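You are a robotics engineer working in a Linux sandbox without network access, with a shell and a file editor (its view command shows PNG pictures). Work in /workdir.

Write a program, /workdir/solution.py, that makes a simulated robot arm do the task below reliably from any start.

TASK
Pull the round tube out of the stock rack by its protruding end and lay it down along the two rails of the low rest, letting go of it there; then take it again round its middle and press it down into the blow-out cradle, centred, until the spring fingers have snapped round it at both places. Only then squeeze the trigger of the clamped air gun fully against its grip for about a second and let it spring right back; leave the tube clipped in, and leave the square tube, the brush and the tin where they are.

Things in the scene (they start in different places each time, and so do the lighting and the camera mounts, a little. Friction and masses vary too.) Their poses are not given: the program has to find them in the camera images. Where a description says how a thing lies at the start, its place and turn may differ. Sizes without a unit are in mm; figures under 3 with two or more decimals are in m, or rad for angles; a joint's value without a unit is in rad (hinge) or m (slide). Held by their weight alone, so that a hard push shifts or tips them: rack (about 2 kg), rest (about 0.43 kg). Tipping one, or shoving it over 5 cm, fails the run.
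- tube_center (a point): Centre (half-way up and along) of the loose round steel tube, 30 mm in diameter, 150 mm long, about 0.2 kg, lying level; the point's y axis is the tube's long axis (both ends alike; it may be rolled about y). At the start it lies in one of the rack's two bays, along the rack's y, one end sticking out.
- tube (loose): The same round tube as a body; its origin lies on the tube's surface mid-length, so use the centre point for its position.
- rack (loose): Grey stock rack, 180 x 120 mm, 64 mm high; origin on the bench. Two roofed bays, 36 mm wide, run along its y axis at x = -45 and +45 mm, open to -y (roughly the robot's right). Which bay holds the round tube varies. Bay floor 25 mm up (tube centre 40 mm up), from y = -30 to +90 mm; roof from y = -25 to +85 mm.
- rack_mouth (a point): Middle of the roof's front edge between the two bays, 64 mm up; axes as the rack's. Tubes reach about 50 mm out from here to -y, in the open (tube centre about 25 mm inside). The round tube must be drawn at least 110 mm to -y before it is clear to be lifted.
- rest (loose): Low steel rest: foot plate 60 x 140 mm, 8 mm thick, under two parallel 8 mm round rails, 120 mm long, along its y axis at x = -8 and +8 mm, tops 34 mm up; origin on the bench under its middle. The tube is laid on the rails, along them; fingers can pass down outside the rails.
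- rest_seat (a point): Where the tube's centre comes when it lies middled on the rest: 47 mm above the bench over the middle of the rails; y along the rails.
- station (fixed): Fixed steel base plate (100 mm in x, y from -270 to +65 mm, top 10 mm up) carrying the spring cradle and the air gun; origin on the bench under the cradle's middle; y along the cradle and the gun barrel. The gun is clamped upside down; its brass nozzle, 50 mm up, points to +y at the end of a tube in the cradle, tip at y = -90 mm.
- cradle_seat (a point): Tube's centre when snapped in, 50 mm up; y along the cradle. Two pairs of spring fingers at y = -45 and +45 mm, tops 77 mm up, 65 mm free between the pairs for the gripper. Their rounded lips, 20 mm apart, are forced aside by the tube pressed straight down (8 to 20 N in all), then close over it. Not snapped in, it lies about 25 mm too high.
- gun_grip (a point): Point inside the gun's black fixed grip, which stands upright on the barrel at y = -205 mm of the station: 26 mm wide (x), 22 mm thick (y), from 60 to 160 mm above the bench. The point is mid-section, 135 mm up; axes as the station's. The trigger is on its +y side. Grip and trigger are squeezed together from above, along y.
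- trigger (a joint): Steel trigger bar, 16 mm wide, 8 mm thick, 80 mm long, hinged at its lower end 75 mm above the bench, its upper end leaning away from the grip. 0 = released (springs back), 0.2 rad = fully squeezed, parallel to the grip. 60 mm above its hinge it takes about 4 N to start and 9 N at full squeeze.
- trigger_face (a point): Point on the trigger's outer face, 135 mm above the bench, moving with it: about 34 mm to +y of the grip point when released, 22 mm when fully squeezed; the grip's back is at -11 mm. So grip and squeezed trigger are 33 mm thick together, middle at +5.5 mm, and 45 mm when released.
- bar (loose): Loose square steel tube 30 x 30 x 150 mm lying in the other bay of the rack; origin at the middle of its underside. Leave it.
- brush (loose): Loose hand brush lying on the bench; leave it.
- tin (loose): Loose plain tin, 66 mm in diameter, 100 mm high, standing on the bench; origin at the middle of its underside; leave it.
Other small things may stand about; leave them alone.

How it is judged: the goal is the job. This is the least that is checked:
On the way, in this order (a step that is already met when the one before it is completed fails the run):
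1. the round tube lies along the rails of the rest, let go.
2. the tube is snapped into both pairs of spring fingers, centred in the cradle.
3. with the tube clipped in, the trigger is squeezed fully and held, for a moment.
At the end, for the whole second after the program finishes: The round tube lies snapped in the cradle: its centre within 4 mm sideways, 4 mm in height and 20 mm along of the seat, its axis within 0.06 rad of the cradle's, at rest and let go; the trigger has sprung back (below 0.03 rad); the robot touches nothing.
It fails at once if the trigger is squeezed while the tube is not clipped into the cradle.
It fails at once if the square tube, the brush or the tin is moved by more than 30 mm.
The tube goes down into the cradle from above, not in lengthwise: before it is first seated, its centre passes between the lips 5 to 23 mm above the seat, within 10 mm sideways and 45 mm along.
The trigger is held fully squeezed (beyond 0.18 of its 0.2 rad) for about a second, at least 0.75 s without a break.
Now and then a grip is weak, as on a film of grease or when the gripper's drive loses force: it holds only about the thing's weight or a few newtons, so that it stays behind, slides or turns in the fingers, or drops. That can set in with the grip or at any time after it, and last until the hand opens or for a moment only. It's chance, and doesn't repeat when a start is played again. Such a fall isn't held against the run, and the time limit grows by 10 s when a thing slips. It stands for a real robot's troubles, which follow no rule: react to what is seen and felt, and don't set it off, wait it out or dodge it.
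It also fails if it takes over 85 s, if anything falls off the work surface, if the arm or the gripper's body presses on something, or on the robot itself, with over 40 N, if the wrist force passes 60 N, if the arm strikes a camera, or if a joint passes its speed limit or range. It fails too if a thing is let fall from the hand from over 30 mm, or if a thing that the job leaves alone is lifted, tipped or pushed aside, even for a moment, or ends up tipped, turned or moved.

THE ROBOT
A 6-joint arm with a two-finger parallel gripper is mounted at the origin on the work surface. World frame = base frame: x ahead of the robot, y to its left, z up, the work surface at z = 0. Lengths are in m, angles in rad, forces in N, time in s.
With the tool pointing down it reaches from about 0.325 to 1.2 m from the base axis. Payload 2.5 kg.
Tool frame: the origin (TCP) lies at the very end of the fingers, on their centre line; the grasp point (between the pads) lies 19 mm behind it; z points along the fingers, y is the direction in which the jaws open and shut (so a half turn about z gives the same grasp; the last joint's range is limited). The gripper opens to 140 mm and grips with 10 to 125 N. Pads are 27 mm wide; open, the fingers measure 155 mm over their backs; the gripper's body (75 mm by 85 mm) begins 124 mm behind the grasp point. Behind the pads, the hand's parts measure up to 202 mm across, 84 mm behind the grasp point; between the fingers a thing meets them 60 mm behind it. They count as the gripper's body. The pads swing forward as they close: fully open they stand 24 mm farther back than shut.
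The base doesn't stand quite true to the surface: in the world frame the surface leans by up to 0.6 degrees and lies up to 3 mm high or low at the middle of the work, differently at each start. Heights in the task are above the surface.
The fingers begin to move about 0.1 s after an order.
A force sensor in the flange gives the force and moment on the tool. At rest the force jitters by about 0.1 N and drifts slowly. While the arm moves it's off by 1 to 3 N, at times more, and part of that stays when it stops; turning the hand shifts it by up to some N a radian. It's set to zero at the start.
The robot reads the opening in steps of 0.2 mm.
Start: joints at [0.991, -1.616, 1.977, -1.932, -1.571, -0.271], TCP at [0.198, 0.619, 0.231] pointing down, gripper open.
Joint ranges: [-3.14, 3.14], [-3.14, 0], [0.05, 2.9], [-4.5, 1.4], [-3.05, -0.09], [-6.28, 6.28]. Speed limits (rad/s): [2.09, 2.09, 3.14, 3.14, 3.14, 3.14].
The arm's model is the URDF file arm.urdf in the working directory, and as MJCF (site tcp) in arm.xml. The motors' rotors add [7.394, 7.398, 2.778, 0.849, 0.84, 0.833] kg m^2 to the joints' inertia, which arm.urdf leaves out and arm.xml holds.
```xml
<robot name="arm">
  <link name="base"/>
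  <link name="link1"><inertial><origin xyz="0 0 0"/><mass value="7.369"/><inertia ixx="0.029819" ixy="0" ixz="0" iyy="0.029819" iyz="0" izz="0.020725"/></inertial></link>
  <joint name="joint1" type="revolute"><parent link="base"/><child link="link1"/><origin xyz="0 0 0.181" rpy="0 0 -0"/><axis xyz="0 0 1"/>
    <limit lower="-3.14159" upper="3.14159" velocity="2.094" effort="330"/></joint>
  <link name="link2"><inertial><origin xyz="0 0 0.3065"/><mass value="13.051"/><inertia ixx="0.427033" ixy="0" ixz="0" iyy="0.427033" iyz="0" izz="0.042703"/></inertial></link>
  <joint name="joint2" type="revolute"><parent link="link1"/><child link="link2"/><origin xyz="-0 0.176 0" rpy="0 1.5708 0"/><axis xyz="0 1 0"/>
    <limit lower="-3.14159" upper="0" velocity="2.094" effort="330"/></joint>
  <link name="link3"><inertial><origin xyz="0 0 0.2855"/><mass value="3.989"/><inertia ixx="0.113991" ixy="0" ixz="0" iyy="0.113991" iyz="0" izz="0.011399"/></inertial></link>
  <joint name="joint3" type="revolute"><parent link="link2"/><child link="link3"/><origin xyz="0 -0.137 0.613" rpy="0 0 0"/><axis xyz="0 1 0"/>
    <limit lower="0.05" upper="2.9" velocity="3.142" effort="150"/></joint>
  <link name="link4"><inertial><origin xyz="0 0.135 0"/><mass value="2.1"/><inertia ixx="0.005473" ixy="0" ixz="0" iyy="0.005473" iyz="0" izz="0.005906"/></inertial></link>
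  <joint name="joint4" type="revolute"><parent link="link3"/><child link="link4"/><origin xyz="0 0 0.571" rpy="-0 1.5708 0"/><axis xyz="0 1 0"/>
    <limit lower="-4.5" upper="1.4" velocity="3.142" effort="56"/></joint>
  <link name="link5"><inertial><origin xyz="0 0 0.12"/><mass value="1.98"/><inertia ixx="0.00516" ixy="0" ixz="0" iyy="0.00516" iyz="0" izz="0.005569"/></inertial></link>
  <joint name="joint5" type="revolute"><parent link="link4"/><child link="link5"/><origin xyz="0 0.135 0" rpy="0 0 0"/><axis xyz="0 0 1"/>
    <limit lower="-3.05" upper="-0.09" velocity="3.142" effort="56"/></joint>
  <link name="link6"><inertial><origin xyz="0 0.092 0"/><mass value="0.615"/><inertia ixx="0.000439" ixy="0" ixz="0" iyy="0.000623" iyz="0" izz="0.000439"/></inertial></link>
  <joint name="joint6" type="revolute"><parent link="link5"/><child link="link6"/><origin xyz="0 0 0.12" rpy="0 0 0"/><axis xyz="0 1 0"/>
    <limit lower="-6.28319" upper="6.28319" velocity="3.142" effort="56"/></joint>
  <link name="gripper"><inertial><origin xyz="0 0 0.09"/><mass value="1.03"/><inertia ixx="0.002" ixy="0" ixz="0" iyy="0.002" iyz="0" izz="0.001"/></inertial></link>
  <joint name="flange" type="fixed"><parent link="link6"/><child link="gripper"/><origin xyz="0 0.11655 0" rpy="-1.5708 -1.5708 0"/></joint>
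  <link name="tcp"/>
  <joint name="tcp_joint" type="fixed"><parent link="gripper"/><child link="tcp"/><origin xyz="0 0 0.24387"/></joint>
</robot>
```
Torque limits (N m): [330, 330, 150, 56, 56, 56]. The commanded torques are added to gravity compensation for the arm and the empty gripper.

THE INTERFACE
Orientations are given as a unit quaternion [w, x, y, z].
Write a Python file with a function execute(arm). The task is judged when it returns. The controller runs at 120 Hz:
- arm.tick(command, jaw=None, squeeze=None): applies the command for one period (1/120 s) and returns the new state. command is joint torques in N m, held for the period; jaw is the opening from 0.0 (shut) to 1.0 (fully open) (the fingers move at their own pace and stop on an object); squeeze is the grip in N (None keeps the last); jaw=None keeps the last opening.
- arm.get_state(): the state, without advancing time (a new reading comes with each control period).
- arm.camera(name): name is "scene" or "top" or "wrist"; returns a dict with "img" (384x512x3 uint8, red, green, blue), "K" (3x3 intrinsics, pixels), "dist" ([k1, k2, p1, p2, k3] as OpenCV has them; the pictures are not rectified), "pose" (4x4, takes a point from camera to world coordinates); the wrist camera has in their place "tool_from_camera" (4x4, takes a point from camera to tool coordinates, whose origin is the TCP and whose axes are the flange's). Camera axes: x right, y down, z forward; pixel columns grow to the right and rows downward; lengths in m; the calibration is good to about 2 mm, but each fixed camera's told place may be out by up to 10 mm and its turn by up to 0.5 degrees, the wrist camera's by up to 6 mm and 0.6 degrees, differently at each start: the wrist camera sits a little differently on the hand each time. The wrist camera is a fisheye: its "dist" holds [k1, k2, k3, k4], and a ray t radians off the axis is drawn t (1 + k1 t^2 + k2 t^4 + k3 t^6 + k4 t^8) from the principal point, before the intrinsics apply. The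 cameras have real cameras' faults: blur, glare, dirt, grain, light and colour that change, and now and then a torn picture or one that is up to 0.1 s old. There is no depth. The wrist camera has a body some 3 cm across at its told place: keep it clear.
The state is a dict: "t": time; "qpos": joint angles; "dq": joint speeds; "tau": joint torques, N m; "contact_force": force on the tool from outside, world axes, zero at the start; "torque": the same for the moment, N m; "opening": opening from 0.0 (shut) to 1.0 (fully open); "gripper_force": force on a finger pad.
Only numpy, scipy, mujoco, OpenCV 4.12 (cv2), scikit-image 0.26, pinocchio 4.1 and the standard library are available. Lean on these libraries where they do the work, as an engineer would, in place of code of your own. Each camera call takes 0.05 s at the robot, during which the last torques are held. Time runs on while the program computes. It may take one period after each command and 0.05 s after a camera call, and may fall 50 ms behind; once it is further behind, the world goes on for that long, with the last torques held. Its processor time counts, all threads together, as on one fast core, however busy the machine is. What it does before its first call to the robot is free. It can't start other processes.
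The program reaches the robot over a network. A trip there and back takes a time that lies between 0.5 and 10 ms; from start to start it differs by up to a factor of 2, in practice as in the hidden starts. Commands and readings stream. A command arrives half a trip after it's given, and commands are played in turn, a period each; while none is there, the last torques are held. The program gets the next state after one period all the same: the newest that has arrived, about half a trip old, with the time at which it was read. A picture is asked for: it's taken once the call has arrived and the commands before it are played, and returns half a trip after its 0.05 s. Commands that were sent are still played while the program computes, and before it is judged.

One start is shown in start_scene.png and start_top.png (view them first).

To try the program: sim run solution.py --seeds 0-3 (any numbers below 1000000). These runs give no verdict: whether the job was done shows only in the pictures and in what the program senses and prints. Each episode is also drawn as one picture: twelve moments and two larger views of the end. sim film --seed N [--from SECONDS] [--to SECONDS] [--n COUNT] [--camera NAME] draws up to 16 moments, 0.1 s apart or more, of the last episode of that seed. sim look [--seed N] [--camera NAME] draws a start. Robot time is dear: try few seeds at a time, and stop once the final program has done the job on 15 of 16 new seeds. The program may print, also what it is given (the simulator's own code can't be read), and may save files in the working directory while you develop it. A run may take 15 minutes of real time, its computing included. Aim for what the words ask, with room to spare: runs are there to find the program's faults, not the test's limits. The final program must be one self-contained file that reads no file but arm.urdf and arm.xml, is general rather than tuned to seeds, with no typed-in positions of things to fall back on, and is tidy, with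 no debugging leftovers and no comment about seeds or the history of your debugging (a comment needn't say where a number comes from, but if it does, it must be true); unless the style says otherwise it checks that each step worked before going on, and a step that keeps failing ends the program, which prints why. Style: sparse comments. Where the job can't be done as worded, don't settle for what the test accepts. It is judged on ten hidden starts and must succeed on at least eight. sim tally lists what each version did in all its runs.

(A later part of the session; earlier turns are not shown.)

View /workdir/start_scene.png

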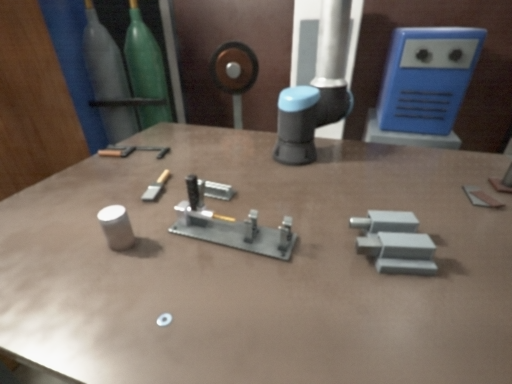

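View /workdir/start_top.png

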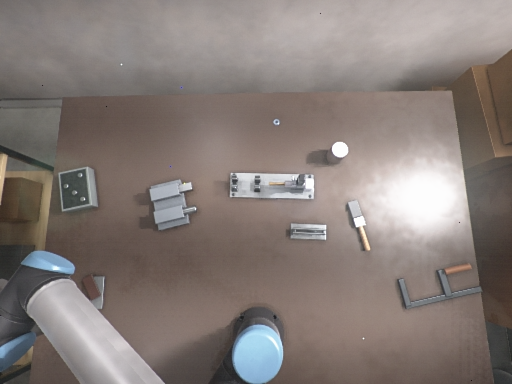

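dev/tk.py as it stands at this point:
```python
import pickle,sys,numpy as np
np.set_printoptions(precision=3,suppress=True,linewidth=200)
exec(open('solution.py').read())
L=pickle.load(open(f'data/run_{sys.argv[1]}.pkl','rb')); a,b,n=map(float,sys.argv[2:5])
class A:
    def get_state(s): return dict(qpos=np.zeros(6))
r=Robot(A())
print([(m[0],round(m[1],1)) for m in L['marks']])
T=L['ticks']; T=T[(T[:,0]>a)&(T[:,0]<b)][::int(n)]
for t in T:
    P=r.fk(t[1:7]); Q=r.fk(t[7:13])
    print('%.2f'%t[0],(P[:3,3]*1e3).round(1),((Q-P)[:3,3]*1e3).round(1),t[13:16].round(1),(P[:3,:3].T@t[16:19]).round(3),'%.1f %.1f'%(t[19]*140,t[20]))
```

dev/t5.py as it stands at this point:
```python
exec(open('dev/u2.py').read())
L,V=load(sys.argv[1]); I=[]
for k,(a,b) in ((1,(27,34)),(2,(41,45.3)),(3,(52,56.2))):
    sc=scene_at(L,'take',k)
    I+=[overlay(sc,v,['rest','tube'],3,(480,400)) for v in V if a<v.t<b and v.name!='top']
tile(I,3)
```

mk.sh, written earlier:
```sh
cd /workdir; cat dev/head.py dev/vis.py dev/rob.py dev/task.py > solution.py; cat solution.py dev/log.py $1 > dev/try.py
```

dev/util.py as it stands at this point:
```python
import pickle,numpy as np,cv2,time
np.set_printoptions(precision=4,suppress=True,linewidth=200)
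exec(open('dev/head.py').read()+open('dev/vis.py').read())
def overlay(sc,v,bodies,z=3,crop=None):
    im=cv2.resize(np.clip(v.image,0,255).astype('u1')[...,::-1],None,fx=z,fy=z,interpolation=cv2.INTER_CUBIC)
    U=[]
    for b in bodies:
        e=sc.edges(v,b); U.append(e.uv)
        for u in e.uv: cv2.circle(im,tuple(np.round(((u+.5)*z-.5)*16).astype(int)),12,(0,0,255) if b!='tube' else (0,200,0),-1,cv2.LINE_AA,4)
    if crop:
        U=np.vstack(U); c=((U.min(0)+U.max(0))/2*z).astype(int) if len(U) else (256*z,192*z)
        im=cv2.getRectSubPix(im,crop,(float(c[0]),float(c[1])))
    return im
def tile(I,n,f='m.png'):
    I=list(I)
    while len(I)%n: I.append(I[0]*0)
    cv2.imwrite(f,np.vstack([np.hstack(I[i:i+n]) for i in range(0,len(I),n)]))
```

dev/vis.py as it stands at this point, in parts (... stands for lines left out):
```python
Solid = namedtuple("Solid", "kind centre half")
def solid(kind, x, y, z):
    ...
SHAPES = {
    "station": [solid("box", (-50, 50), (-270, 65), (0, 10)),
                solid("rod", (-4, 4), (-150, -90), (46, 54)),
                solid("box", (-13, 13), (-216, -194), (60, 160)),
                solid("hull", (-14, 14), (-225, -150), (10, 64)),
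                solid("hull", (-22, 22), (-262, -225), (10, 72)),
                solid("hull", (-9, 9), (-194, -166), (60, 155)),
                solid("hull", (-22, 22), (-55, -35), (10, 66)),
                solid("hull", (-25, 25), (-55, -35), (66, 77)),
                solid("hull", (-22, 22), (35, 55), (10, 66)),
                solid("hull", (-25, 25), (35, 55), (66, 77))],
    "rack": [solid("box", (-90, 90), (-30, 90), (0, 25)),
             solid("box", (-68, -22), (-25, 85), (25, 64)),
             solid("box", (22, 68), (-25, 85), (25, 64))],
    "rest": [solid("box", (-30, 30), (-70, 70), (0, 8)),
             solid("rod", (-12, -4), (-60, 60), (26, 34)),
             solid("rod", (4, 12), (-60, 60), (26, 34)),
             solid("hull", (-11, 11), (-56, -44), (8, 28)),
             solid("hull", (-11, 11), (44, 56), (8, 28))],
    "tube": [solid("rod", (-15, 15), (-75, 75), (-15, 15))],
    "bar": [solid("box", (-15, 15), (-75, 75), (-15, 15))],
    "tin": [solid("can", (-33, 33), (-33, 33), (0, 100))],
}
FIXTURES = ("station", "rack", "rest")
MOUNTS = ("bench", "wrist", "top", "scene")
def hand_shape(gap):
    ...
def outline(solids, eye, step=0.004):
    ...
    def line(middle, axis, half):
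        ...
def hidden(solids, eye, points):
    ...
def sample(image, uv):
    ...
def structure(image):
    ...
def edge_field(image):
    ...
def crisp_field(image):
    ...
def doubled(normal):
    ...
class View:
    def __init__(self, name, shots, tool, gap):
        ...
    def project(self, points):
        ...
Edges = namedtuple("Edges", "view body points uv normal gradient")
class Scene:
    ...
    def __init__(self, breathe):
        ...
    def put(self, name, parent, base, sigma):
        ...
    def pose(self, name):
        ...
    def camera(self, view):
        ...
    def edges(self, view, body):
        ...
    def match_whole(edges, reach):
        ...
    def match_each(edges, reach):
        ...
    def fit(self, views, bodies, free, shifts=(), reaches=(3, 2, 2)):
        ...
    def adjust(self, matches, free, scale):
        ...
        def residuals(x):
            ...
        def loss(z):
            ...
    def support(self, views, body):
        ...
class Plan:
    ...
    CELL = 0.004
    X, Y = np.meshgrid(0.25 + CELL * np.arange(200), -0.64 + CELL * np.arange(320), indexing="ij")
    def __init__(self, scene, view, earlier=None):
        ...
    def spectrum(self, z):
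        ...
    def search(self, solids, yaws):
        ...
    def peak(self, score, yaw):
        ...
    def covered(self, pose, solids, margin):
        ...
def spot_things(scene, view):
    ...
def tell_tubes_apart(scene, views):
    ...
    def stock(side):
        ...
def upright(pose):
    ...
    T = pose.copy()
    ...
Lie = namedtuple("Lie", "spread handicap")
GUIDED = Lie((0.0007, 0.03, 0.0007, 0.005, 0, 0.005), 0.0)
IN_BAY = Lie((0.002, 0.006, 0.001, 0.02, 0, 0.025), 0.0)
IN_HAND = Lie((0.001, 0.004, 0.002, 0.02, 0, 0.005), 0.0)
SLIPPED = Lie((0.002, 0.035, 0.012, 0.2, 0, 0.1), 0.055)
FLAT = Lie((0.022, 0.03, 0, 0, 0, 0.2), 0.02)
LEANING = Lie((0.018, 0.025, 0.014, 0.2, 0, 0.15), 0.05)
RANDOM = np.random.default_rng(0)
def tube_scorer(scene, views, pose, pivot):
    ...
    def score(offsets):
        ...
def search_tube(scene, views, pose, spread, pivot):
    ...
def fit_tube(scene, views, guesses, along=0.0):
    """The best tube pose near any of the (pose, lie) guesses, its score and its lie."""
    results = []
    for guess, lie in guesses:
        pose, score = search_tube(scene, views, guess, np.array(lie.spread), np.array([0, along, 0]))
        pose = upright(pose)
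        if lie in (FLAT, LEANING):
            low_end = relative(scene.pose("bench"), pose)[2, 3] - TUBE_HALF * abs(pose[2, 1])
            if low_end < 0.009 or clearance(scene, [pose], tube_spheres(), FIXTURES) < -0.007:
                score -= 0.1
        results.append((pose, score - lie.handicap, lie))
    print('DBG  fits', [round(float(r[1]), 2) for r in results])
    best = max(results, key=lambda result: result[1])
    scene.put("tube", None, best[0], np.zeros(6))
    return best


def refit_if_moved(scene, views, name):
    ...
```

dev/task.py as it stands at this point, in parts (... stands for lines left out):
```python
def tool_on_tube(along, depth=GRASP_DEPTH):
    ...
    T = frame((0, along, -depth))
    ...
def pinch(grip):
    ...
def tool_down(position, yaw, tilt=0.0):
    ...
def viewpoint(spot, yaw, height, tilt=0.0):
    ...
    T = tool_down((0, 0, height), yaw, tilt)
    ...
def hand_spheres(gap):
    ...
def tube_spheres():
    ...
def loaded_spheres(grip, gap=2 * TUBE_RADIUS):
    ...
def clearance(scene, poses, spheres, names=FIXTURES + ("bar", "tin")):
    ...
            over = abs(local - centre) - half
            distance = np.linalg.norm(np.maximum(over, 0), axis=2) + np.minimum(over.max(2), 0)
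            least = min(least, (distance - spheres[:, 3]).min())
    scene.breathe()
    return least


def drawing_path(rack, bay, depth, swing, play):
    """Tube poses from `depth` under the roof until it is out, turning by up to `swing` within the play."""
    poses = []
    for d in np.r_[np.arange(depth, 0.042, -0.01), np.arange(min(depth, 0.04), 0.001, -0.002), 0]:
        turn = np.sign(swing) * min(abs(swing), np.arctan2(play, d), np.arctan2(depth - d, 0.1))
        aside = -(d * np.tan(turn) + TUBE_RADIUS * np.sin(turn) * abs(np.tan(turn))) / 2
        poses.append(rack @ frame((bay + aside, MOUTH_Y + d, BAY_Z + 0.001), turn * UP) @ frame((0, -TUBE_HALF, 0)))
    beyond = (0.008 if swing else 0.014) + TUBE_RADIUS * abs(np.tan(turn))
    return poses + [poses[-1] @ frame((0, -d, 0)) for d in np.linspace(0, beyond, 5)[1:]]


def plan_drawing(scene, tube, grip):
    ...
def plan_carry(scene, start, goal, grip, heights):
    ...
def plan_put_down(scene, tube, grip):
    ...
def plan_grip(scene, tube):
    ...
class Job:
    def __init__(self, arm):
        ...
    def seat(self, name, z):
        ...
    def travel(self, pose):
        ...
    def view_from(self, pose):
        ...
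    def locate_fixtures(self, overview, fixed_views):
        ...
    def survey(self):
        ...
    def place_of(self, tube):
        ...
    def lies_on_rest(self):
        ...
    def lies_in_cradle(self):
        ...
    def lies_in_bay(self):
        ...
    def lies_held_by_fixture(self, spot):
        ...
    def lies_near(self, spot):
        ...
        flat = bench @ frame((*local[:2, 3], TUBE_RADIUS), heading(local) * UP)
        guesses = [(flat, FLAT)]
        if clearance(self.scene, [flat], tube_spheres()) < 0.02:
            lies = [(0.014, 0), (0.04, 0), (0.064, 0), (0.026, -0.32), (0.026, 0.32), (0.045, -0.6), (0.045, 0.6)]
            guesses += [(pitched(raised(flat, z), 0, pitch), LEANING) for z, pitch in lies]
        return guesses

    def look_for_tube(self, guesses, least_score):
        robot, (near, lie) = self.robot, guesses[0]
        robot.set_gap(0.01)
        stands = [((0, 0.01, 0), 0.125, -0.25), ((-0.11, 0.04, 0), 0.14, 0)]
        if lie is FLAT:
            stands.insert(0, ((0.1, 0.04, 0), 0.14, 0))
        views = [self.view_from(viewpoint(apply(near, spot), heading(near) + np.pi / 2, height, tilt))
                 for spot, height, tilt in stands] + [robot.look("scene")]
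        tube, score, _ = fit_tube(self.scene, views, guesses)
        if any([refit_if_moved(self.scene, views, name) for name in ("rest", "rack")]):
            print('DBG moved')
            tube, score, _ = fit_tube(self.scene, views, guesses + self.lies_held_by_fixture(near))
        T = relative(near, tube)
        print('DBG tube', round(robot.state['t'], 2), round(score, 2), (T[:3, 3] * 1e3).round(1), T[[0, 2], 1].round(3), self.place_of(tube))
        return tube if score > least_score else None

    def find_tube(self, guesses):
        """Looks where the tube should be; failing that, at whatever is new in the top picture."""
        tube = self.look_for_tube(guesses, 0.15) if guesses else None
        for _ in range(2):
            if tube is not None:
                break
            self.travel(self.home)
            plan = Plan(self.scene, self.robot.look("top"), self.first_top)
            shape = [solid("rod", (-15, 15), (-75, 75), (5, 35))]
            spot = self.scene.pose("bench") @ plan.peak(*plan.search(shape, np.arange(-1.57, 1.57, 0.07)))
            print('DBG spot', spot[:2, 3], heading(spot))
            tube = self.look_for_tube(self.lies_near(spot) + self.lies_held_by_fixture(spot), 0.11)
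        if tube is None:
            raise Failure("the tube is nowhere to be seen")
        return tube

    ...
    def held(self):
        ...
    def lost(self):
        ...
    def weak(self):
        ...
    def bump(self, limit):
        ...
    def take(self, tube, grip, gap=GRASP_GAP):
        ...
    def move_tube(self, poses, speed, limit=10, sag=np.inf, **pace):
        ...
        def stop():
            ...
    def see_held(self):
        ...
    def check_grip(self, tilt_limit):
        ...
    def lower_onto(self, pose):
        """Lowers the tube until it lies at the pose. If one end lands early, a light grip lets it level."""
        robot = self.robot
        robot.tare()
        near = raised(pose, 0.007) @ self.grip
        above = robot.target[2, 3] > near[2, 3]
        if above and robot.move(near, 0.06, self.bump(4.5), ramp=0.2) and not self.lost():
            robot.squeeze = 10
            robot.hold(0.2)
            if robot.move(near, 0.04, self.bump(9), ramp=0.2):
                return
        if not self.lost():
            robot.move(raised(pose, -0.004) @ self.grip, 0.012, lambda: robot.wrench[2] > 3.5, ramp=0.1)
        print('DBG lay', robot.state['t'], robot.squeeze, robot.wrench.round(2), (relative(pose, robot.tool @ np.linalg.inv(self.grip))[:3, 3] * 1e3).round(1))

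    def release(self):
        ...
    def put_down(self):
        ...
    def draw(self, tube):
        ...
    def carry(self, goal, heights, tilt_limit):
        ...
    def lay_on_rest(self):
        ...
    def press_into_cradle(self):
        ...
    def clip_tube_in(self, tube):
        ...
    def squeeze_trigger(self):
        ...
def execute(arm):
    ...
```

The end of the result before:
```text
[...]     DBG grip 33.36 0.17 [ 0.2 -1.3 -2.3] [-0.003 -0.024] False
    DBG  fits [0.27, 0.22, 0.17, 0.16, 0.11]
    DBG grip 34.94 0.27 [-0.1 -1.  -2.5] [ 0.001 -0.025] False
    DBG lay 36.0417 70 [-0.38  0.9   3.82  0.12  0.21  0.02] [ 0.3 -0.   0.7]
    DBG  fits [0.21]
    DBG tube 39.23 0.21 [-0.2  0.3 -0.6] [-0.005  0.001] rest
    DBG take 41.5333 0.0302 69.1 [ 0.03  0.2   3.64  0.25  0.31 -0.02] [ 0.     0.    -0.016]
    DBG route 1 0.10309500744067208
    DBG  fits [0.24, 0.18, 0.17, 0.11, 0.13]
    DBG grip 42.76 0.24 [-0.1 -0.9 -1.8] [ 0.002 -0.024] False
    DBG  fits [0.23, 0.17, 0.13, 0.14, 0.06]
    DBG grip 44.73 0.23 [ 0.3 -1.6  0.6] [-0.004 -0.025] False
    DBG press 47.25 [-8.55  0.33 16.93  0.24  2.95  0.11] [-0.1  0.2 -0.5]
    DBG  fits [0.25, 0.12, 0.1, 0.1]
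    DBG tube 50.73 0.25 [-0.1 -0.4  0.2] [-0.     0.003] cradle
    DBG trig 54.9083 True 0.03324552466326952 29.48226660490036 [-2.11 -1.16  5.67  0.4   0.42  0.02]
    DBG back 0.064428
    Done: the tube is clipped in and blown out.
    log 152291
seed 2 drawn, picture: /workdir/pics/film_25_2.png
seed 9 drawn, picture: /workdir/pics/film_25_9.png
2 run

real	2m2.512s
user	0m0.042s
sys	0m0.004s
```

```bash
cd /workdir; cp data/run_153387.pkl data/run_p9.pkl; cp data/run_152291.pkl data/run_e2.pkl; python dev/tk.py p9 21.4 23.3 6 | cut -c1-130; cat > dev/t5.py <<'E'
exec(open('dev/u2.py').read())
L,V=load('p9'); I=[]
sc=scene_at(L,'take',1)
I+=[overlay(sc,v,['tube'],3,(400,380)) for v in V if 22<v.t<35 and v.name!='top']
for v in V:
    if 30<v.t<35 and v.name!='top':
        e=sc.edges(v,'tube'); c=(e.uv.min(0)+e.uv.max(0))/2*3
        im=cv2.resize((np.linalg.norm(v.crisp,axis=2)*300).clip(0,255).astype('u1'),None,fx=3,fy=3)
        I.append(cv2.cvtColor(cv2.getRectSubPix(im,(400,380),(c[0],c[1])),cv2.COLOR_GRAY2BGR))
tile(I,4)
E
python dev/t5.py
```

View /workdir/m.png

```text
[('survey', 0.0), ('locate_fixtures', 0.8), ('clip_tube_in', 13.3), ('draw', 13.3), ('take', 13.4), ('move_tube', 15.8), ('check_g
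21.41 [522.8 -34.7  56.8] [-0.1 -0.3  0.1] [-0.1  0.3 -0.8] [ 0.034  0.11  -0.017] 25.5 70.2
21.46 [522.8 -34.7  56.8] [-0.1 -0.3  0.1] [-0.1  0.1 -0.7] [0.009 0.108 0.004] 25.5 70.2
21.51 [522.8 -34.7  56.6] [-0.1 -0.3 -0. ] [-0.4 -0.3 -0. ] [ 0.061  0.001 -0.011] 25.5 70.1
21.56 [522.9 -34.9  55.8] [-0.3 -0.2 -0.2] [-0.8 -0.8  2. ] [ 0.099  0.07  -0.026] 25.5 70.3
21.61 [523.2 -35.2  54.4] [-0.5 -0.1 -0.5] [-0.8 -1.2  3.2] [ 0.124  0.183 -0.027] 25.5 70.5
21.66 [523.5 -35.2  54.3] [-0.9 -0.1 -0.6] [-1.6  0.4  5.2] [ 0.473  0.518 -0.108] 25.5 70.6
21.71 [523.6 -35.1  54.3] [-1.  -0.2 -0.7] [-1.5 -0.   4.6] [ 0.355  0.43  -0.084] 25.5 70.7
21.76 [523.7 -35.1  54.4] [-1.1 -0.2 -0.7] [-1.4 -0.   4.4] [ 0.333  0.453 -0.079] 25.5 70.7
21.81 [523.7 -35.1  54.4] [-1.1 -0.2 -0.7] [-1.5 -0.2  4.5] [ 0.302  0.419 -0.067] 25.5 70.7
21.86 [523.7 -35.1  54.3] [-1.1 -0.2 -0.8] [-1.7 -0.7  5. ] [ 0.367  0.263 -0.085] 25.5 70.6
21.91 [523.7 -35.3  53.9] [-1.1 -0.1 -0.9] [-1.7 -0.8  6.1] [ 0.329  0.263 -0.076] 25.5 70.6
21.96 [523.9 -35.5  53.1] [-1.3  0.1 -1.2] [-1.8 -1.5  8.4] [ 0.36   0.27  -0.088] 25.5 70.7
22.01 [524.2 -35.7  52.6] [-1.6  0.2 -1.3] [-1.2  0.1  7.6] [ 0.506  0.863 -0.133] 25.5 70.8
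22.06 [524.5 -35.5  52.8] [-1.6 -0.  -1.2] [-1.7 -0.1  7.5] [ 0.74   0.784 -0.187] 25.5 70.8
22.11 [525.1 -35.4  53.2] [-1.4 -0.3 -1. ] [-0.9  0.3  6.3] [ 0.454  0.782 -0.137] 25.5 70.7
22.16 [525.4 -35.3  53.5] [-1.3 -0.4 -0.9] [-0.9  0.   5.8] [ 0.369  0.606 -0.099] 25.5 70.7
22.21 [525.5 -35.3  53.5] [-1.3 -0.4 -0.9] [-1.1  0.2  5.7] [ 0.314  0.701 -0.068] 25.5 70.6
22.26 [525.5 -35.3  53.5] [-1.3 -0.4 -0.9] [-1.2  0.3  5.4] [ 0.372  0.621 -0.085] 25.5 70.6
22.31 [525.4 -35.3  53.4] [-1.2 -0.4 -0.8] [-0.  -0.1 -0.1] [-0.044 -0.018 -0.003] 31.6 0.0
22.36 [525.  -35.4  53. ] [-0.8 -0.3 -0.5] [-0.2 -0.  -0.5] [ 0.013  0.012 -0.   ] 43.7 0.0
22.41 [524.6 -35.4  53.7] [-0.4 -0.2  0.1] [-0.3  0.4 -1.9] [ 0.02  -0.022  0.002] 46.0 0.0
22.46 [524.4 -35.5  56.5] [-0.3 -0.2  0.6] [ 0.2 -0.3 -1.7] [0.01  0.007 0.002] 46.0 0.0
22.51 [524.4 -35.5  61.4] [-0.2 -0.2  1. ] [-0.6  0.4 -2.5] [-0.012  0.027  0.001] 46.0 0.0
22.56 [524.4 -35.5  68.5] [-0.2 -0.1  1.4] [ 0.7 -0.2 -2.3] [-0.002  0.01  -0.014] 46.0 0.0
22.61 [524.4 -35.5  77.7] [-0.3 -0.1  1.8] [ 0.2  0.2 -1.9] [-0.004  0.004 -0.005] 46.0 0.0
22.66 [524.5 -35.6  88.2] [-0.4 -0.1  1.8] [-0.2 -0.4 -0.4] [-0.001 -0.027 -0.001] 46.0 0.0
22.71 [524.5 -35.6  97.2] [-0.4 -0.1  1.5] [-1.3 -0.5 -0.2] [-0.016  0.017  0.008] 46.0 0.0
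22.76 [524.5 -35.6 104.1] [-0.4 -0.1  1.1] [ 0.1 -0.5  1.4] [ 0.001  0.004 -0.002] 46.0 0.0
22.81 [524.5 -35.6 109. ] [-0.3 -0.1  0.7] [-1.3 -0.4  1.1] [0.001 0.002 0.003] 46.0 0.0
22.86 [524.4 -35.5 111.8] [-0.3 -0.1  0.3] [-0.2 -0.8  0.8] [-0.008  0.009 -0.01 ] 46.0 0.0
22.91 [524.4 -35.5 112.5] [-0.2 -0.1  0.1] [-0.5 -0.3 -1.1] [-0.012  0.011  0.009] 46.0 0.0
22.96 [525.9 -35.8 113. ] [ 0.3 -0.3  0.1] [-2.6  1.1 -2.1] [ 0.363  0.054 -0.   ] 46.0 0.0
23.01 [530.9 -36.9 114.4] [ 0.9 -0.3  0.3] [-2.   0.5 -0.9] [ 0.342 -0.034 -0.004] 43.7 0.0
23.06 [539.4 -38.7 116.9] [ 1.6 -0.4  0.5] [-2.7 -0.7 -0.8] [ 0.332 -0.013  0.002] 32.1 0.0
23.11 [551.3 -41.2 120.3] [ 2.3 -0.5  0.7] [-3.3 -0.8 -0.4] [ 0.34  -0.006  0.002] 19.6 0.0
23.16 [566.9 -44.4 124.7] [ 3.  -0.6  0.8] [-4.  -1.8 -1.2] [ 0.349 -0.006 -0.011] 10.6 0.0
23.21 [584.  -48.  129.6] [ 2.9 -0.6  0.8] [ 0.2 -0.3 -0.8] [-0.314  0.131  0.003] 9.9 0.0
23.26 [598.2 -51.  133.7] [ 2.4 -0.4  0.7] [ 1.6 -1.4  0.7] [-0.337  0.018  0.005] 9.9 0.0
```

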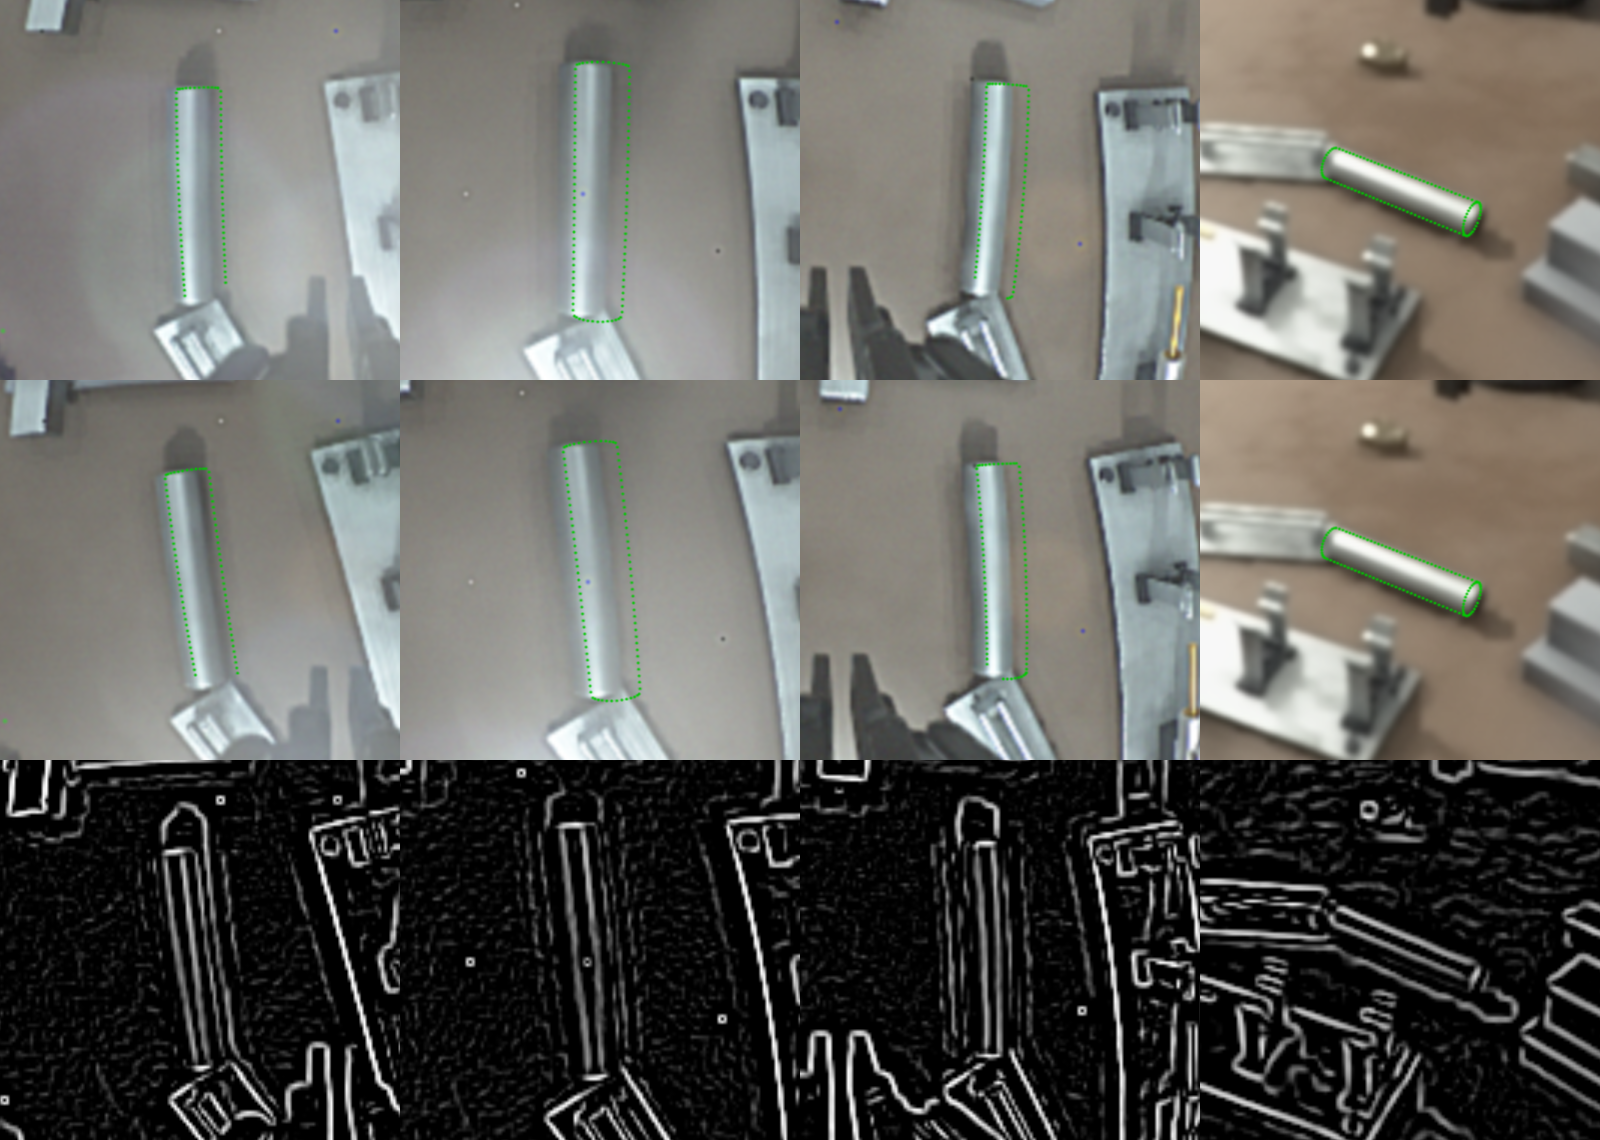

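```bash
cd /workdir; python - <<'E'
s=open('dev/vis.py').read()
a=s.index('        if lie in (FLAT, LEANING):'); b=s.index("        results.append((pose, score - lie")
s=s[:a]+'''        if lie in (FLAT, LEANING) and not could_rest(scene, pose):
            score -= 0.1
'''+s[b:]
open('dev/vis.py','w').write(s)
s=open('dev/task.py').read()
s=s.replace('''def drawing_path(''','''def could_rest(scene, tube):
    """Whether both halves of the tube touch something, and neither is inside anything."""
    spheres = tube_spheres()
    for side in (-1, 1):
        half = spheres[side * spheres[:, 1] >= 0]
        above_bench = (apply(relative(scene.pose("bench"), tube), half[:, :3])[:, 2] - half[:, 3]).min()
        if not -0.007 < min(above_bench, clearance(scene, [tube], half)) < 0.004:
            return False
    return True


def drawing_path(''')
s=s.replace('''            robot.squeeze = 10
            robot.hold(0.2)
''','''            robot.set_gap(robot.gap - 0.0006)
            robot.hold(0.25)
''')
s=s.replace('''self.look_for_tube(guesses, 0.15) if guesses else None''','''self.look_for_tube(guesses, 0.11 if guesses[0][1] is FLAT else 0.15) if guesses else None''')
s=s.replace("robot.state['t'], robot.squeeze, robot.wrench","robot.state['t'], robot.state['gripper_force'], robot.wrench")
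open('dev/task.py','w').write(s)
E
sh dev/mk.sh; cat > dev/t10.py <<'E'
exec(open('dev/u2.py').read())
I=[]
for tag in sys.argv[1:]:
    L,V=load(tag); M=L['marks']; j=Job.__new__(Job)
    for i,m in enumerate(M[:-1]):
        if m[0]!='look_for_tube': continue
        sc=Scene(lambda:None); sc.parent,sc.base,sc.offset,sc.sigma=pickle.loads(M[i+1][2]); j.scene=sc
        vs=[v for v in V if m[1]<v.t<=M[i+1][1] and v.name!='top']
        T=upright(sc.pose('tube'))
        if j.place_of(T)!='elsewhere': continue
        P,s,lie=fit_tube(sc,vs,j.lies_near(T)+j.lies_held_by_fixture(T)); print(tag,m[1],s,lie is FLAT,relative(sc.pose('bench'),P)[:3,3])
        I+=[overlay(sc,v,['tube'],3,(260,380)) for v in vs[-3:-1]]
tile(I,6)
E
python dev/t10.py p9 e2 d2 d11
```

View /workdir/m.png

```text
DBG  fits [0.14, 0.05, 0.0, -0.03, 0.01, 0.04, -0.01, -0.05]
p9 22.8917 0.1388201403915139 True [0.5427 0.0009 0.015 ]
DBG  fits [0.14, 0.04, 0.01, -0.04, 0.0, -0.0, -0.02, -0.06]
p9 28.9083 0.1383222933844024 True [0.5418 0.0006 0.015 ]
DBG  fits [0.27, 0.24, 0.07, 0.02, 0.07, 0.03, 0.06, -0.01]
e2 24.375 0.27261764677444306 True [0.5003 0.053  0.015 ]
DBG  fits [0.05, 0.28, 0.1, 0.02, 0.29, 0.02, 0.09, -0.02]
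d2 24.9667 0.28915726234172956 False [0.4881 0.014  0.0323]
DBG  fits [0.28, 0.24, 0.02, 0.04, 0.05, 0.03, 0.04, -0.0]
d2 41.5583 0.2776941871643066 True [0.4818 0.0518 0.015 ]
DBG  fits [0.24, 0.2, 0.06, 0.03, 0.07, 0.02, 0.05, -0.0]
d2 52.45 0.240052722433339 True [0.4876 0.0516 0.015 ]
DBG  fits [0.3]
d11 36.2083 0.2992313315425711 True [0.5054 0.0208 0.015 ]
```

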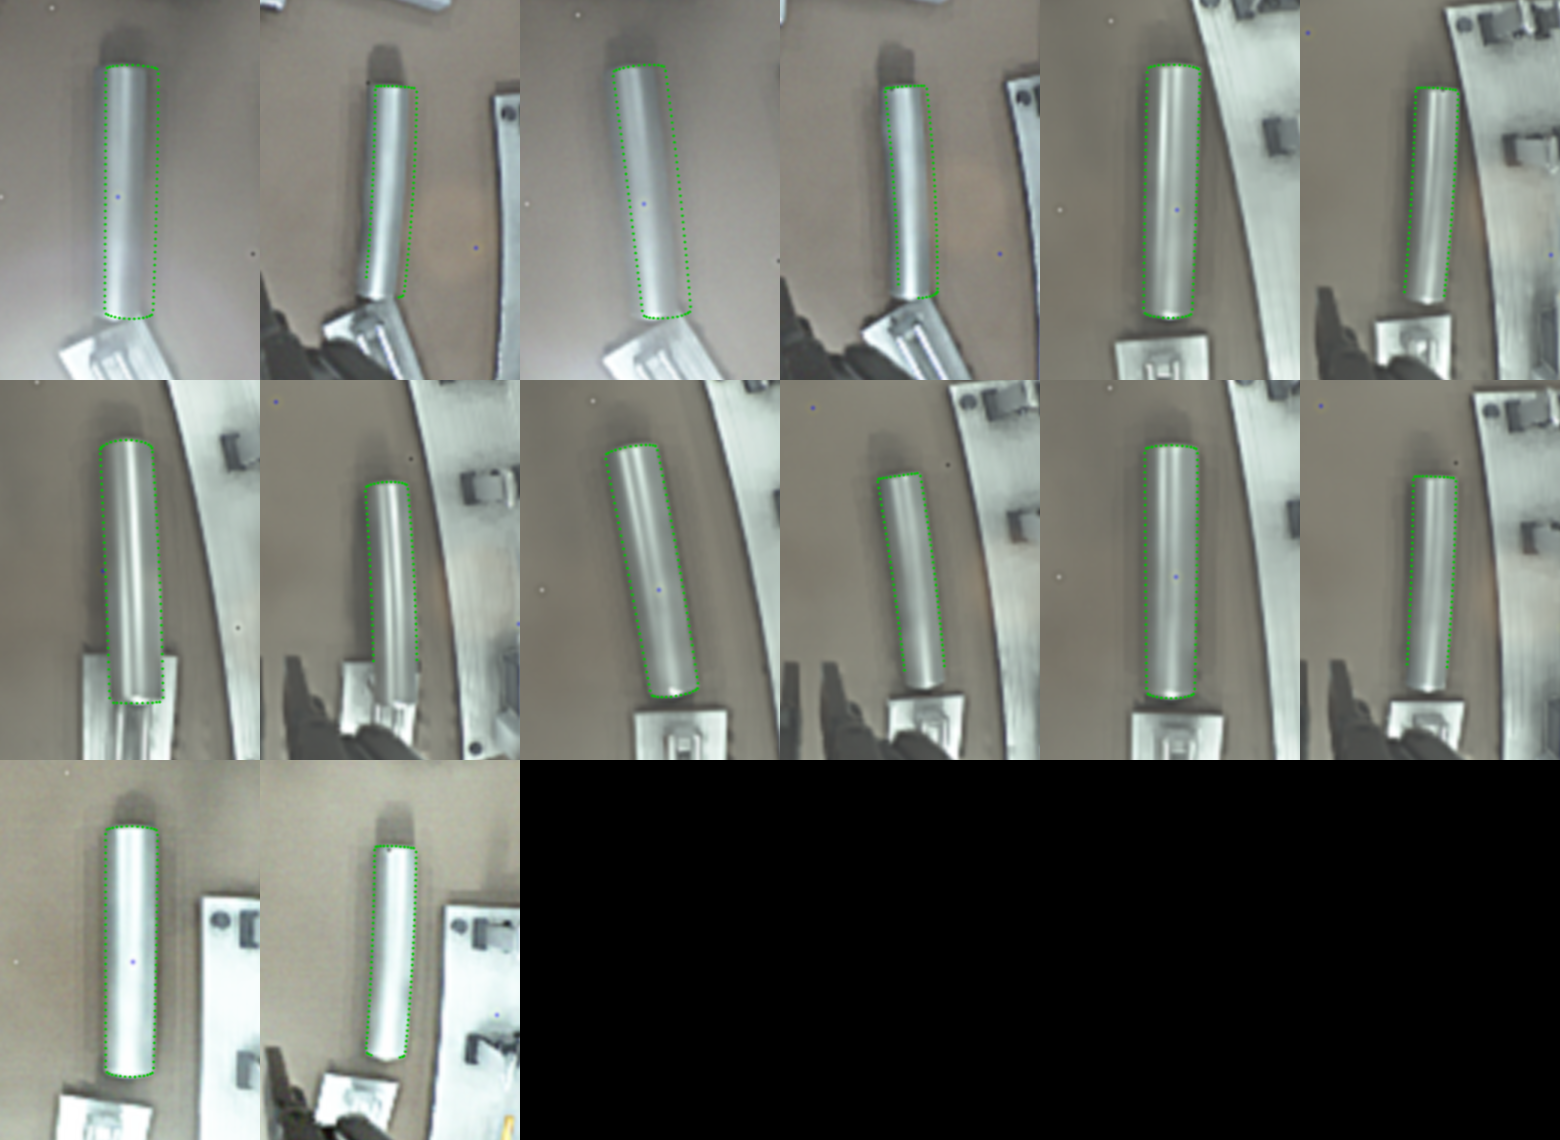

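```bash
cd /workdir; cat dev/inj.py > dev/i1.py; cat >> dev/i1.py <<'E'
_PLAN={'153387':('lay_on_rest',1,0.15,'loose',.45),'153942':('press_into_cradle',3,0.9,'drop',1.5),'152367':('draw',0,1.0,'loose',9),'153402':('press_into_cradle',1,0.55,'drop',.8)}
E
sh dev/mk.sh dev/i1.py; time sim run dev/try.py --seeds 9,11,0,8 | cut -c1-170 | grep -v 'DBG route\|DBG swing\|fixtures\|DBG back'
```

```text
seed 9: ran (55.53 s, 0.33 s of it while the program computed)
  peaks (forces smoothed over 0.04 s; joint_speed as a share of its limit): {'wrist_N': 18.39, 'joint_speed': 0.57}
  printed:
    inject ('lay_on_rest', 1, 0.15, 'loose', 0.45)
    DBG survey 12.7833 0.26
    DBG take 15.2083 0.03 69.7 [-0.48  0.06  3.32 -0.01  0.21  0.01] [ 0.       -0.048131 -0.013   ]
    DBG  fits [0.18, 0.15, 0.11, 0.07, 0.12]
    DBG grip 17.71 0.18 [ 0.3  0.2 -2.5] [-0.002 -0.002] False
    DBG  fits [0.25, 0.19, 0.12, 0.09, 0.11]
    DBG grip 19.23 0.25 [-0.1  0.4 -3. ] [-0.002 -0.015] False
    fault at 19.3833
    DBG sag
    DBG  fits [0.11, 0.09, 0.19, 0.17, 0.05]
    DBG grip 20.27 0.19 [ -0.1  -7.1 -31.6] [-0.013 -0.423] True
    20.3 s: the tube has moved in the fingers; trying again
    DBG  fits [0.12, 0.1, 0.2, 0.18, 0.06]
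    DBG grip 20.85 0.2 [ -0.2  -7.9 -30.4] [-0.01  -0.424] True
    DBG lay 23.2667 15.285483598709106 [-0.74  0.29  5.86  0.24  0.27  0.04] [ 0.9  0.1 -1.5]
    DBG  fits [0.15, 0.06, 0.0, -0.05, -0.0, 0.03, -0.04, -0.05]
    DBG tube 27.93 0.15 [8.3 2.7 0. ] [0. 0.] elsewhere
    DBG take 30.3833 0.0297 68.8 [-0.38  0.44  3.71  0.06  0.22 -0.01] [ 0.     0.    -0.011]
    DBG  fits [0.22, 0.16, 0.12, 0.08, 0.08]
    DBG grip 31.62 0.22 [ 0.2 -1.4 -2.4] [-0.005 -0.002] False
    DBG  fits [0.3, 0.24, 0.2, 0.15, 0.14]
    DBG grip 33.17 0.3 [ 0.2 -1.3 -1.9] [-0.002 -0.008] False
    DBG lay 34.2667 68.49366970360279 [-0.11  0.56  2.84  0.1   0.28  0.02] [ 0.1 -0.   0.7]
    DBG  fits [0.27]
    DBG tube 37.54 0.27 [ 0.  -0.5 -0.7] [-0.005 -0.005] rest
    DBG take 39.9333 0.0305 69.3 [-1.15  0.4   3.87  0.22  0.45 -0.02] [ 0.     0.    -0.016]
    DBG  fits [0.28, 0.22, 0.16, 0.13, 0.15]
    DBG grip 41.14 0.28 [-0.2 -0.8 -1.5] [-0.002 -0.004] False
    DBG  fits [0.26, 0.19, 0.15, 0.13, 0.12]
    DBG grip 42.98 0.26 [ 0.3 -0.4 -0.8] [ 0.002 -0.025] False
    DBG press 45.2 [-7.74  2.47 15.77  0.63  2.79 -0.06] [-0.6  0.4  2.4]
    DBG  fits [0.23, 0.17, 0.11, 0.1]
    DBG tube 48.78 0.23 [-0.8  1.2  0.6] [-0.004 -0.002] cradle
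    DBG trig 52.9917 True 0.0332473496516943 29.515448212623596 [-0.98 -2.55  3.78  0.06  0.26  0.04]
    Done: the tube is clipped in and blown out.
    log 153387
seed 11: ran (53.18 s, 0.97 s of it while the program computed)
  peaks (forces smoothed over 0.04 s; joint_speed as a share of its limit): {'wrist_N': 19.91, 'joint_speed': 0.63}
  printed:
    inject ('draw', 0, 1.0, 'loose', 9)
    DBG survey 13.1833 0.33
    DBG take 15.6417 0.0298 69.5 [-0.63 -0.22  3.48 -0.07  0.21  0.01] [ 0.        -0.0457056 -0.013    ]
    fault at 16.65
    DBG  fits [0.13, 0.19, 0.18, 0.12, 0.08]
    DBG grip 18.11 0.19 [  0.1  -1.1 -13.2] [-0.001 -0.177] True
    18.1 s: the tube has moved in the fingers; trying again
    DBG  fits [0.12, 0.19, 0.18, 0.1, 0.08]
    DBG grip 18.69 0.19 [  0.2  -0.5 -14.2] [-0.002 -0.158] True
    DBG lay 19.8583 70 [-1.55 -0.93  3.23 -0.02  0.25  0.02] [-0.1  0.2 -1.3]
    DBG  fits [0.24, 0.05, 0.02, -0.0, 0.04, 0.03, -0.02, -0.02]
    DBG tube 24.31 0.24 [ 0.4 -0.2  0. ] [0.003 0.   ] elsewhere
    DBG take 26.725 0.0295 68.9 [-1.32 -0.09  4.43 -0.01  0.33  0.  ] [ 0.     0.    -0.011]
    DBG  fits [0.13, 0.07, 0.07, 0.09, 0.05]
    DBG grip 27.94 0.13 [ 0.1 -0.9  0.8] [-0.004 -0.025] False
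    DBG  fits [0.27, 0.23, 0.22, 0.17, 0.15]
    DBG grip 30.24 0.27 [ 0.2 -1.1 -2.4] [-0.002 -0.023] False
    DBG lay 31.3167 68.68731334805489 [-0.88  0.33  4.18  0.23  0.43  0.  ] [ 0.2 -0.1  0.9]
    DBG  fits [0.32]
    DBG tube 34.63 0.32 [ 0.3 -0.1 -0.4] [-0.003  0.   ] rest
    DBG take 37.0167 0.0302 68.9 [-1.65  0.59  3.88  0.32  0.47 -0.  ] [ 0.     0.    -0.016]
    DBG  fits [0.29, 0.23, 0.24, 0.13, 0.15]
    DBG grip 38.23 0.29 [ 0.2 -0.6 -2.3] [-0.006 -0.021] False
    DBG  fits [0.2, 0.15, 0.13, 0.1, 0.08]
    DBG grip 39.92 0.2 [-0.  -0.6 -0.5] [ 0.002 -0.025] False
    DBG press 42.3833 [-7.560e+00  2.100e+00  1.744e+01  8.300e-01  2.900e+00  1.000e-02] [-0.2  0.3 -0.1]
    DBG  fits [0.26, 0.11, 0.12, 0.14]
    DBG tube 45.95 0.26 [ 0.1  0.8 -0.2] [-0.002  0.003] cradle
    DBG trig 50.125 True 0.03325121004337072 29.585637152194977 [-0.28 -1.32  3.7   0.45  0.15  0.04]
    Done: the tube is clipped in and blown out.
    log 152367
seed 0: ran (57.93 s, 0.64 s of it while the program computed)
  peaks (forces smoothed over 0.04 s; joint_speed as a share of its limit): {'wrist_N': 19.28, 'joint_speed': 0.64}
  printed:
    inject ('press_into_cradle', 1, 0.55, 'drop', 0.8)
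    DBG survey 13.0083 0.36
    DBG take 15.45 0.0298 69.5 [-0.96 -0.19  3.38 -0.01  0.35  0.04] [ 0.         -0.04727865 -0.013     ]
    DBG  fits [0.24, 0.19, 0.17, 0.13, 0.14]
    DBG grip 17.94 0.24 [ 0.1 -0.  -0.6] [-0.005  0.011] False
    DBG  fits [0.2, 0.16, 0.1, 0.1, 0.13]
    DBG grip 19.43 0.2 [ 0.2 -1.4 -0.2] [-0.006  0.005] False
    DBG  fits [0.32, 0.27, 0.2, 0.15, 0.18]
    DBG grip 20.84 0.32 [-0.4 -0.9 -2.3] [ 0.001 -0.005] False
    DBG lay 21.975 69.26757127046585 [-1.98  1.02  5.78  0.3   0.62  0.05] [0.1 0.1 0.3]
    DBG  fits [0.36]
    DBG tube 25.12 0.36 [ 0.  -0.2  0.3] [ 0.003 -0.002] rest
    DBG take 27.5167 0.03 68.9 [-1.02  0.67  4.1   0.16  0.61  0.01] [ 0.     0.    -0.016]
    DBG  fits [0.26, 0.21, 0.19, 0.17, 0.16]
    DBG grip 28.73 0.26 [-0.4 -1.1 -2.5] [-0.004 -0.021] False
    fault at 29.2917
    29.6 s: the grip gave way; trying again
    DBG  fits [0.08, 0.03, 0.02, 0.01, 0.0]
    DBG grip 30.22 0.08 [ 1.2 -2.4 -1.9] [-0.004  0.001] False
    DBG lay 30.4083 0.0 [ 0.24 -0.13  0.12 -0.02 -0.02  0.  ] [ 49.4 -23.5  84.8]
    DBG spot [0.58199468 0.09600271] 0.0400053632466343
    DBG  fits [0.29, 0.26, 0.02, 0.01, 0.04, 0.05, -0.03, -0.02]
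    DBG tube 39.97 0.29 [1.7 2.  0. ] [-0.074 -0.   ] elsewhere
    DBG take 42.4 0.0298 69.0 [-1.03 -0.54  3.8   0.    0.32  0.01] [ 0.     0.    -0.011]
    DBG  fits [0.22, 0.16, 0.11, 0.05, 0.07]
    DBG grip 43.83 0.22 [ 0.5 -0.8 -2.4] [-0.006  0.013] False
    DBG  fits [0.25, 0.2, 0.11, 0.08, 0.07]
    DBG grip 45.27 0.25 [ 0.3 -1.1 -0.1] [-0.006 -0.022] False
    DBG press 47.7 [-7.31 -0.89 16.99 -0.08  2.67 -0.02] [0.  0.1 1. ]
    DBG  fits [0.25, 0.15, 0.11, 0.12]
    DBG tube 51.25 0.25 [-0.2  0.   0.6] [-0.004 -0.001] cradle
    DBG trig 55.3333 True 0.033241935317754746 29.41700577735901 [-3.14 -3.5   6.87 -0.23  0.83  0.06]
    Done: the tube is clipped in and blown out.
    log 153402
seed 8: ran (56.36 s, 0.27 s of it while the program computed)
  peaks (forces smoothed over 0.04 s; joint_speed as a share of its limit): {'wrist_N': 18.99, 'joint_speed': 0.6}
  printed:
    inject ('press_into_cradle', 3, 0.9, 'drop', 1.5)
    DBG survey 13.2583 0.2
    DBG take 15.7083 0.03 69.7 [-0.94 -0.56  3.3  -0.04  0.27  0.03] [ 0.         -0.04526122 -0.013     ]
    DBG  fits [0.3, 0.24, 0.19, 0.08, 0.16]
    DBG grip 18.19 0.3 [-0.7 -0.1  0.5] [ 0.004 -0.015] False
    DBG  fits [0.23, 0.18, 0.17, 0.17, 0.14]
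    DBG grip 19.68 0.23 [-0.5 -1.1  1.4] [ 0.003 -0.025] False
    DBG  fits [0.36, 0.3, 0.17, 0.1, 0.14]
    DBG grip 22.33 0.36 [-0.9  0.6  0.6] [ 0.003 -0.022] False
    DBG lay 23.45 69.48115535080433 [-0.78  0.49  4.1   0.32  0.33 -0.  ] [0.2 0.2 0.6]
    DBG  fits [0.33]
    DBG tube 26.62 0.33 [-0.4  0.3  0.9] [ 0.004 -0.005] rest
    DBG take 29.0 0.0302 69.0 [-1.26  0.48  3.82  0.29  0.34  0.02] [ 0.     0.    -0.016]
    DBG  fits [0.3, 0.27, 0.24, 0.15, 0.12]
    DBG grip 30.21 0.3 [-0.6  0.5 -1.8] [-0.001 -0.023] False
    DBG  fits [0.26, 0.2, 0.15, 0.07, 0.08]
    DBG grip 33.56 0.26 [-0.8 -1.5  0.6] [ 0.004 -0.004] False
    fault at 34.4667
    DBG press 36.5583 [-0.29 -0.07  2.55  0.02  0.03 -0.  ] [ 0.3  0.2 -5.9]
    DBG  fits [0.13, 0.19, 0.12, 0.11]
    DBG tube 40.0 0.19 [ 0.1 -0.4 24.1] [-0.001 -0.005] elsewhere
    DBG take 42.375 0.0298 70.0 [-0.16  0.32  0.61 -0.02  0.05 -0.01] [ 0.     0.    -0.016]
    DBG  fits [0.28, 0.22, 0.16, 0.07, 0.1]
    DBG grip 43.41 0.28 [-0.5 -0.7 -2.5] [-0.004 -0.006] False
    DBG  fits [0.28, 0.22, 0.12, 0.08, 0.1]
    DBG grip 44.04 0.28 [-0.6 -0.9 -2.4] [-0.005 -0.009] False
    DBG press 46.0917 [-7.18  0.55 17.02 -0.    2.66 -0.02] [0.1 0.1 4.5]
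    DBG  fits [0.29, 0.08, 0.11, 0.12]
    DBG tube 49.65 0.29 [-0.2  0.2  0.9] [ 0.002 -0.003] cradle
    DBG trig 53.825 True 0.03324444647783041 29.462663233280182 [-1.63 -1.68  6.01  0.44  0.61  0.05]
    Done: the tube is clipped in and blown out.
    log 153942
seed 0 drawn, picture: /workdir/pics/film_29_0.png
seed 8 drawn, picture: /workdir/pics/film_29_8.png
seed 9 drawn, picture: /workdir/pics/film_29_9.png
seed 11 drawn, picture: /workdir/pics/film_29_11.png
4 run

real	2m6.791s
user	0m0.042s
sys	0m0.013s
```

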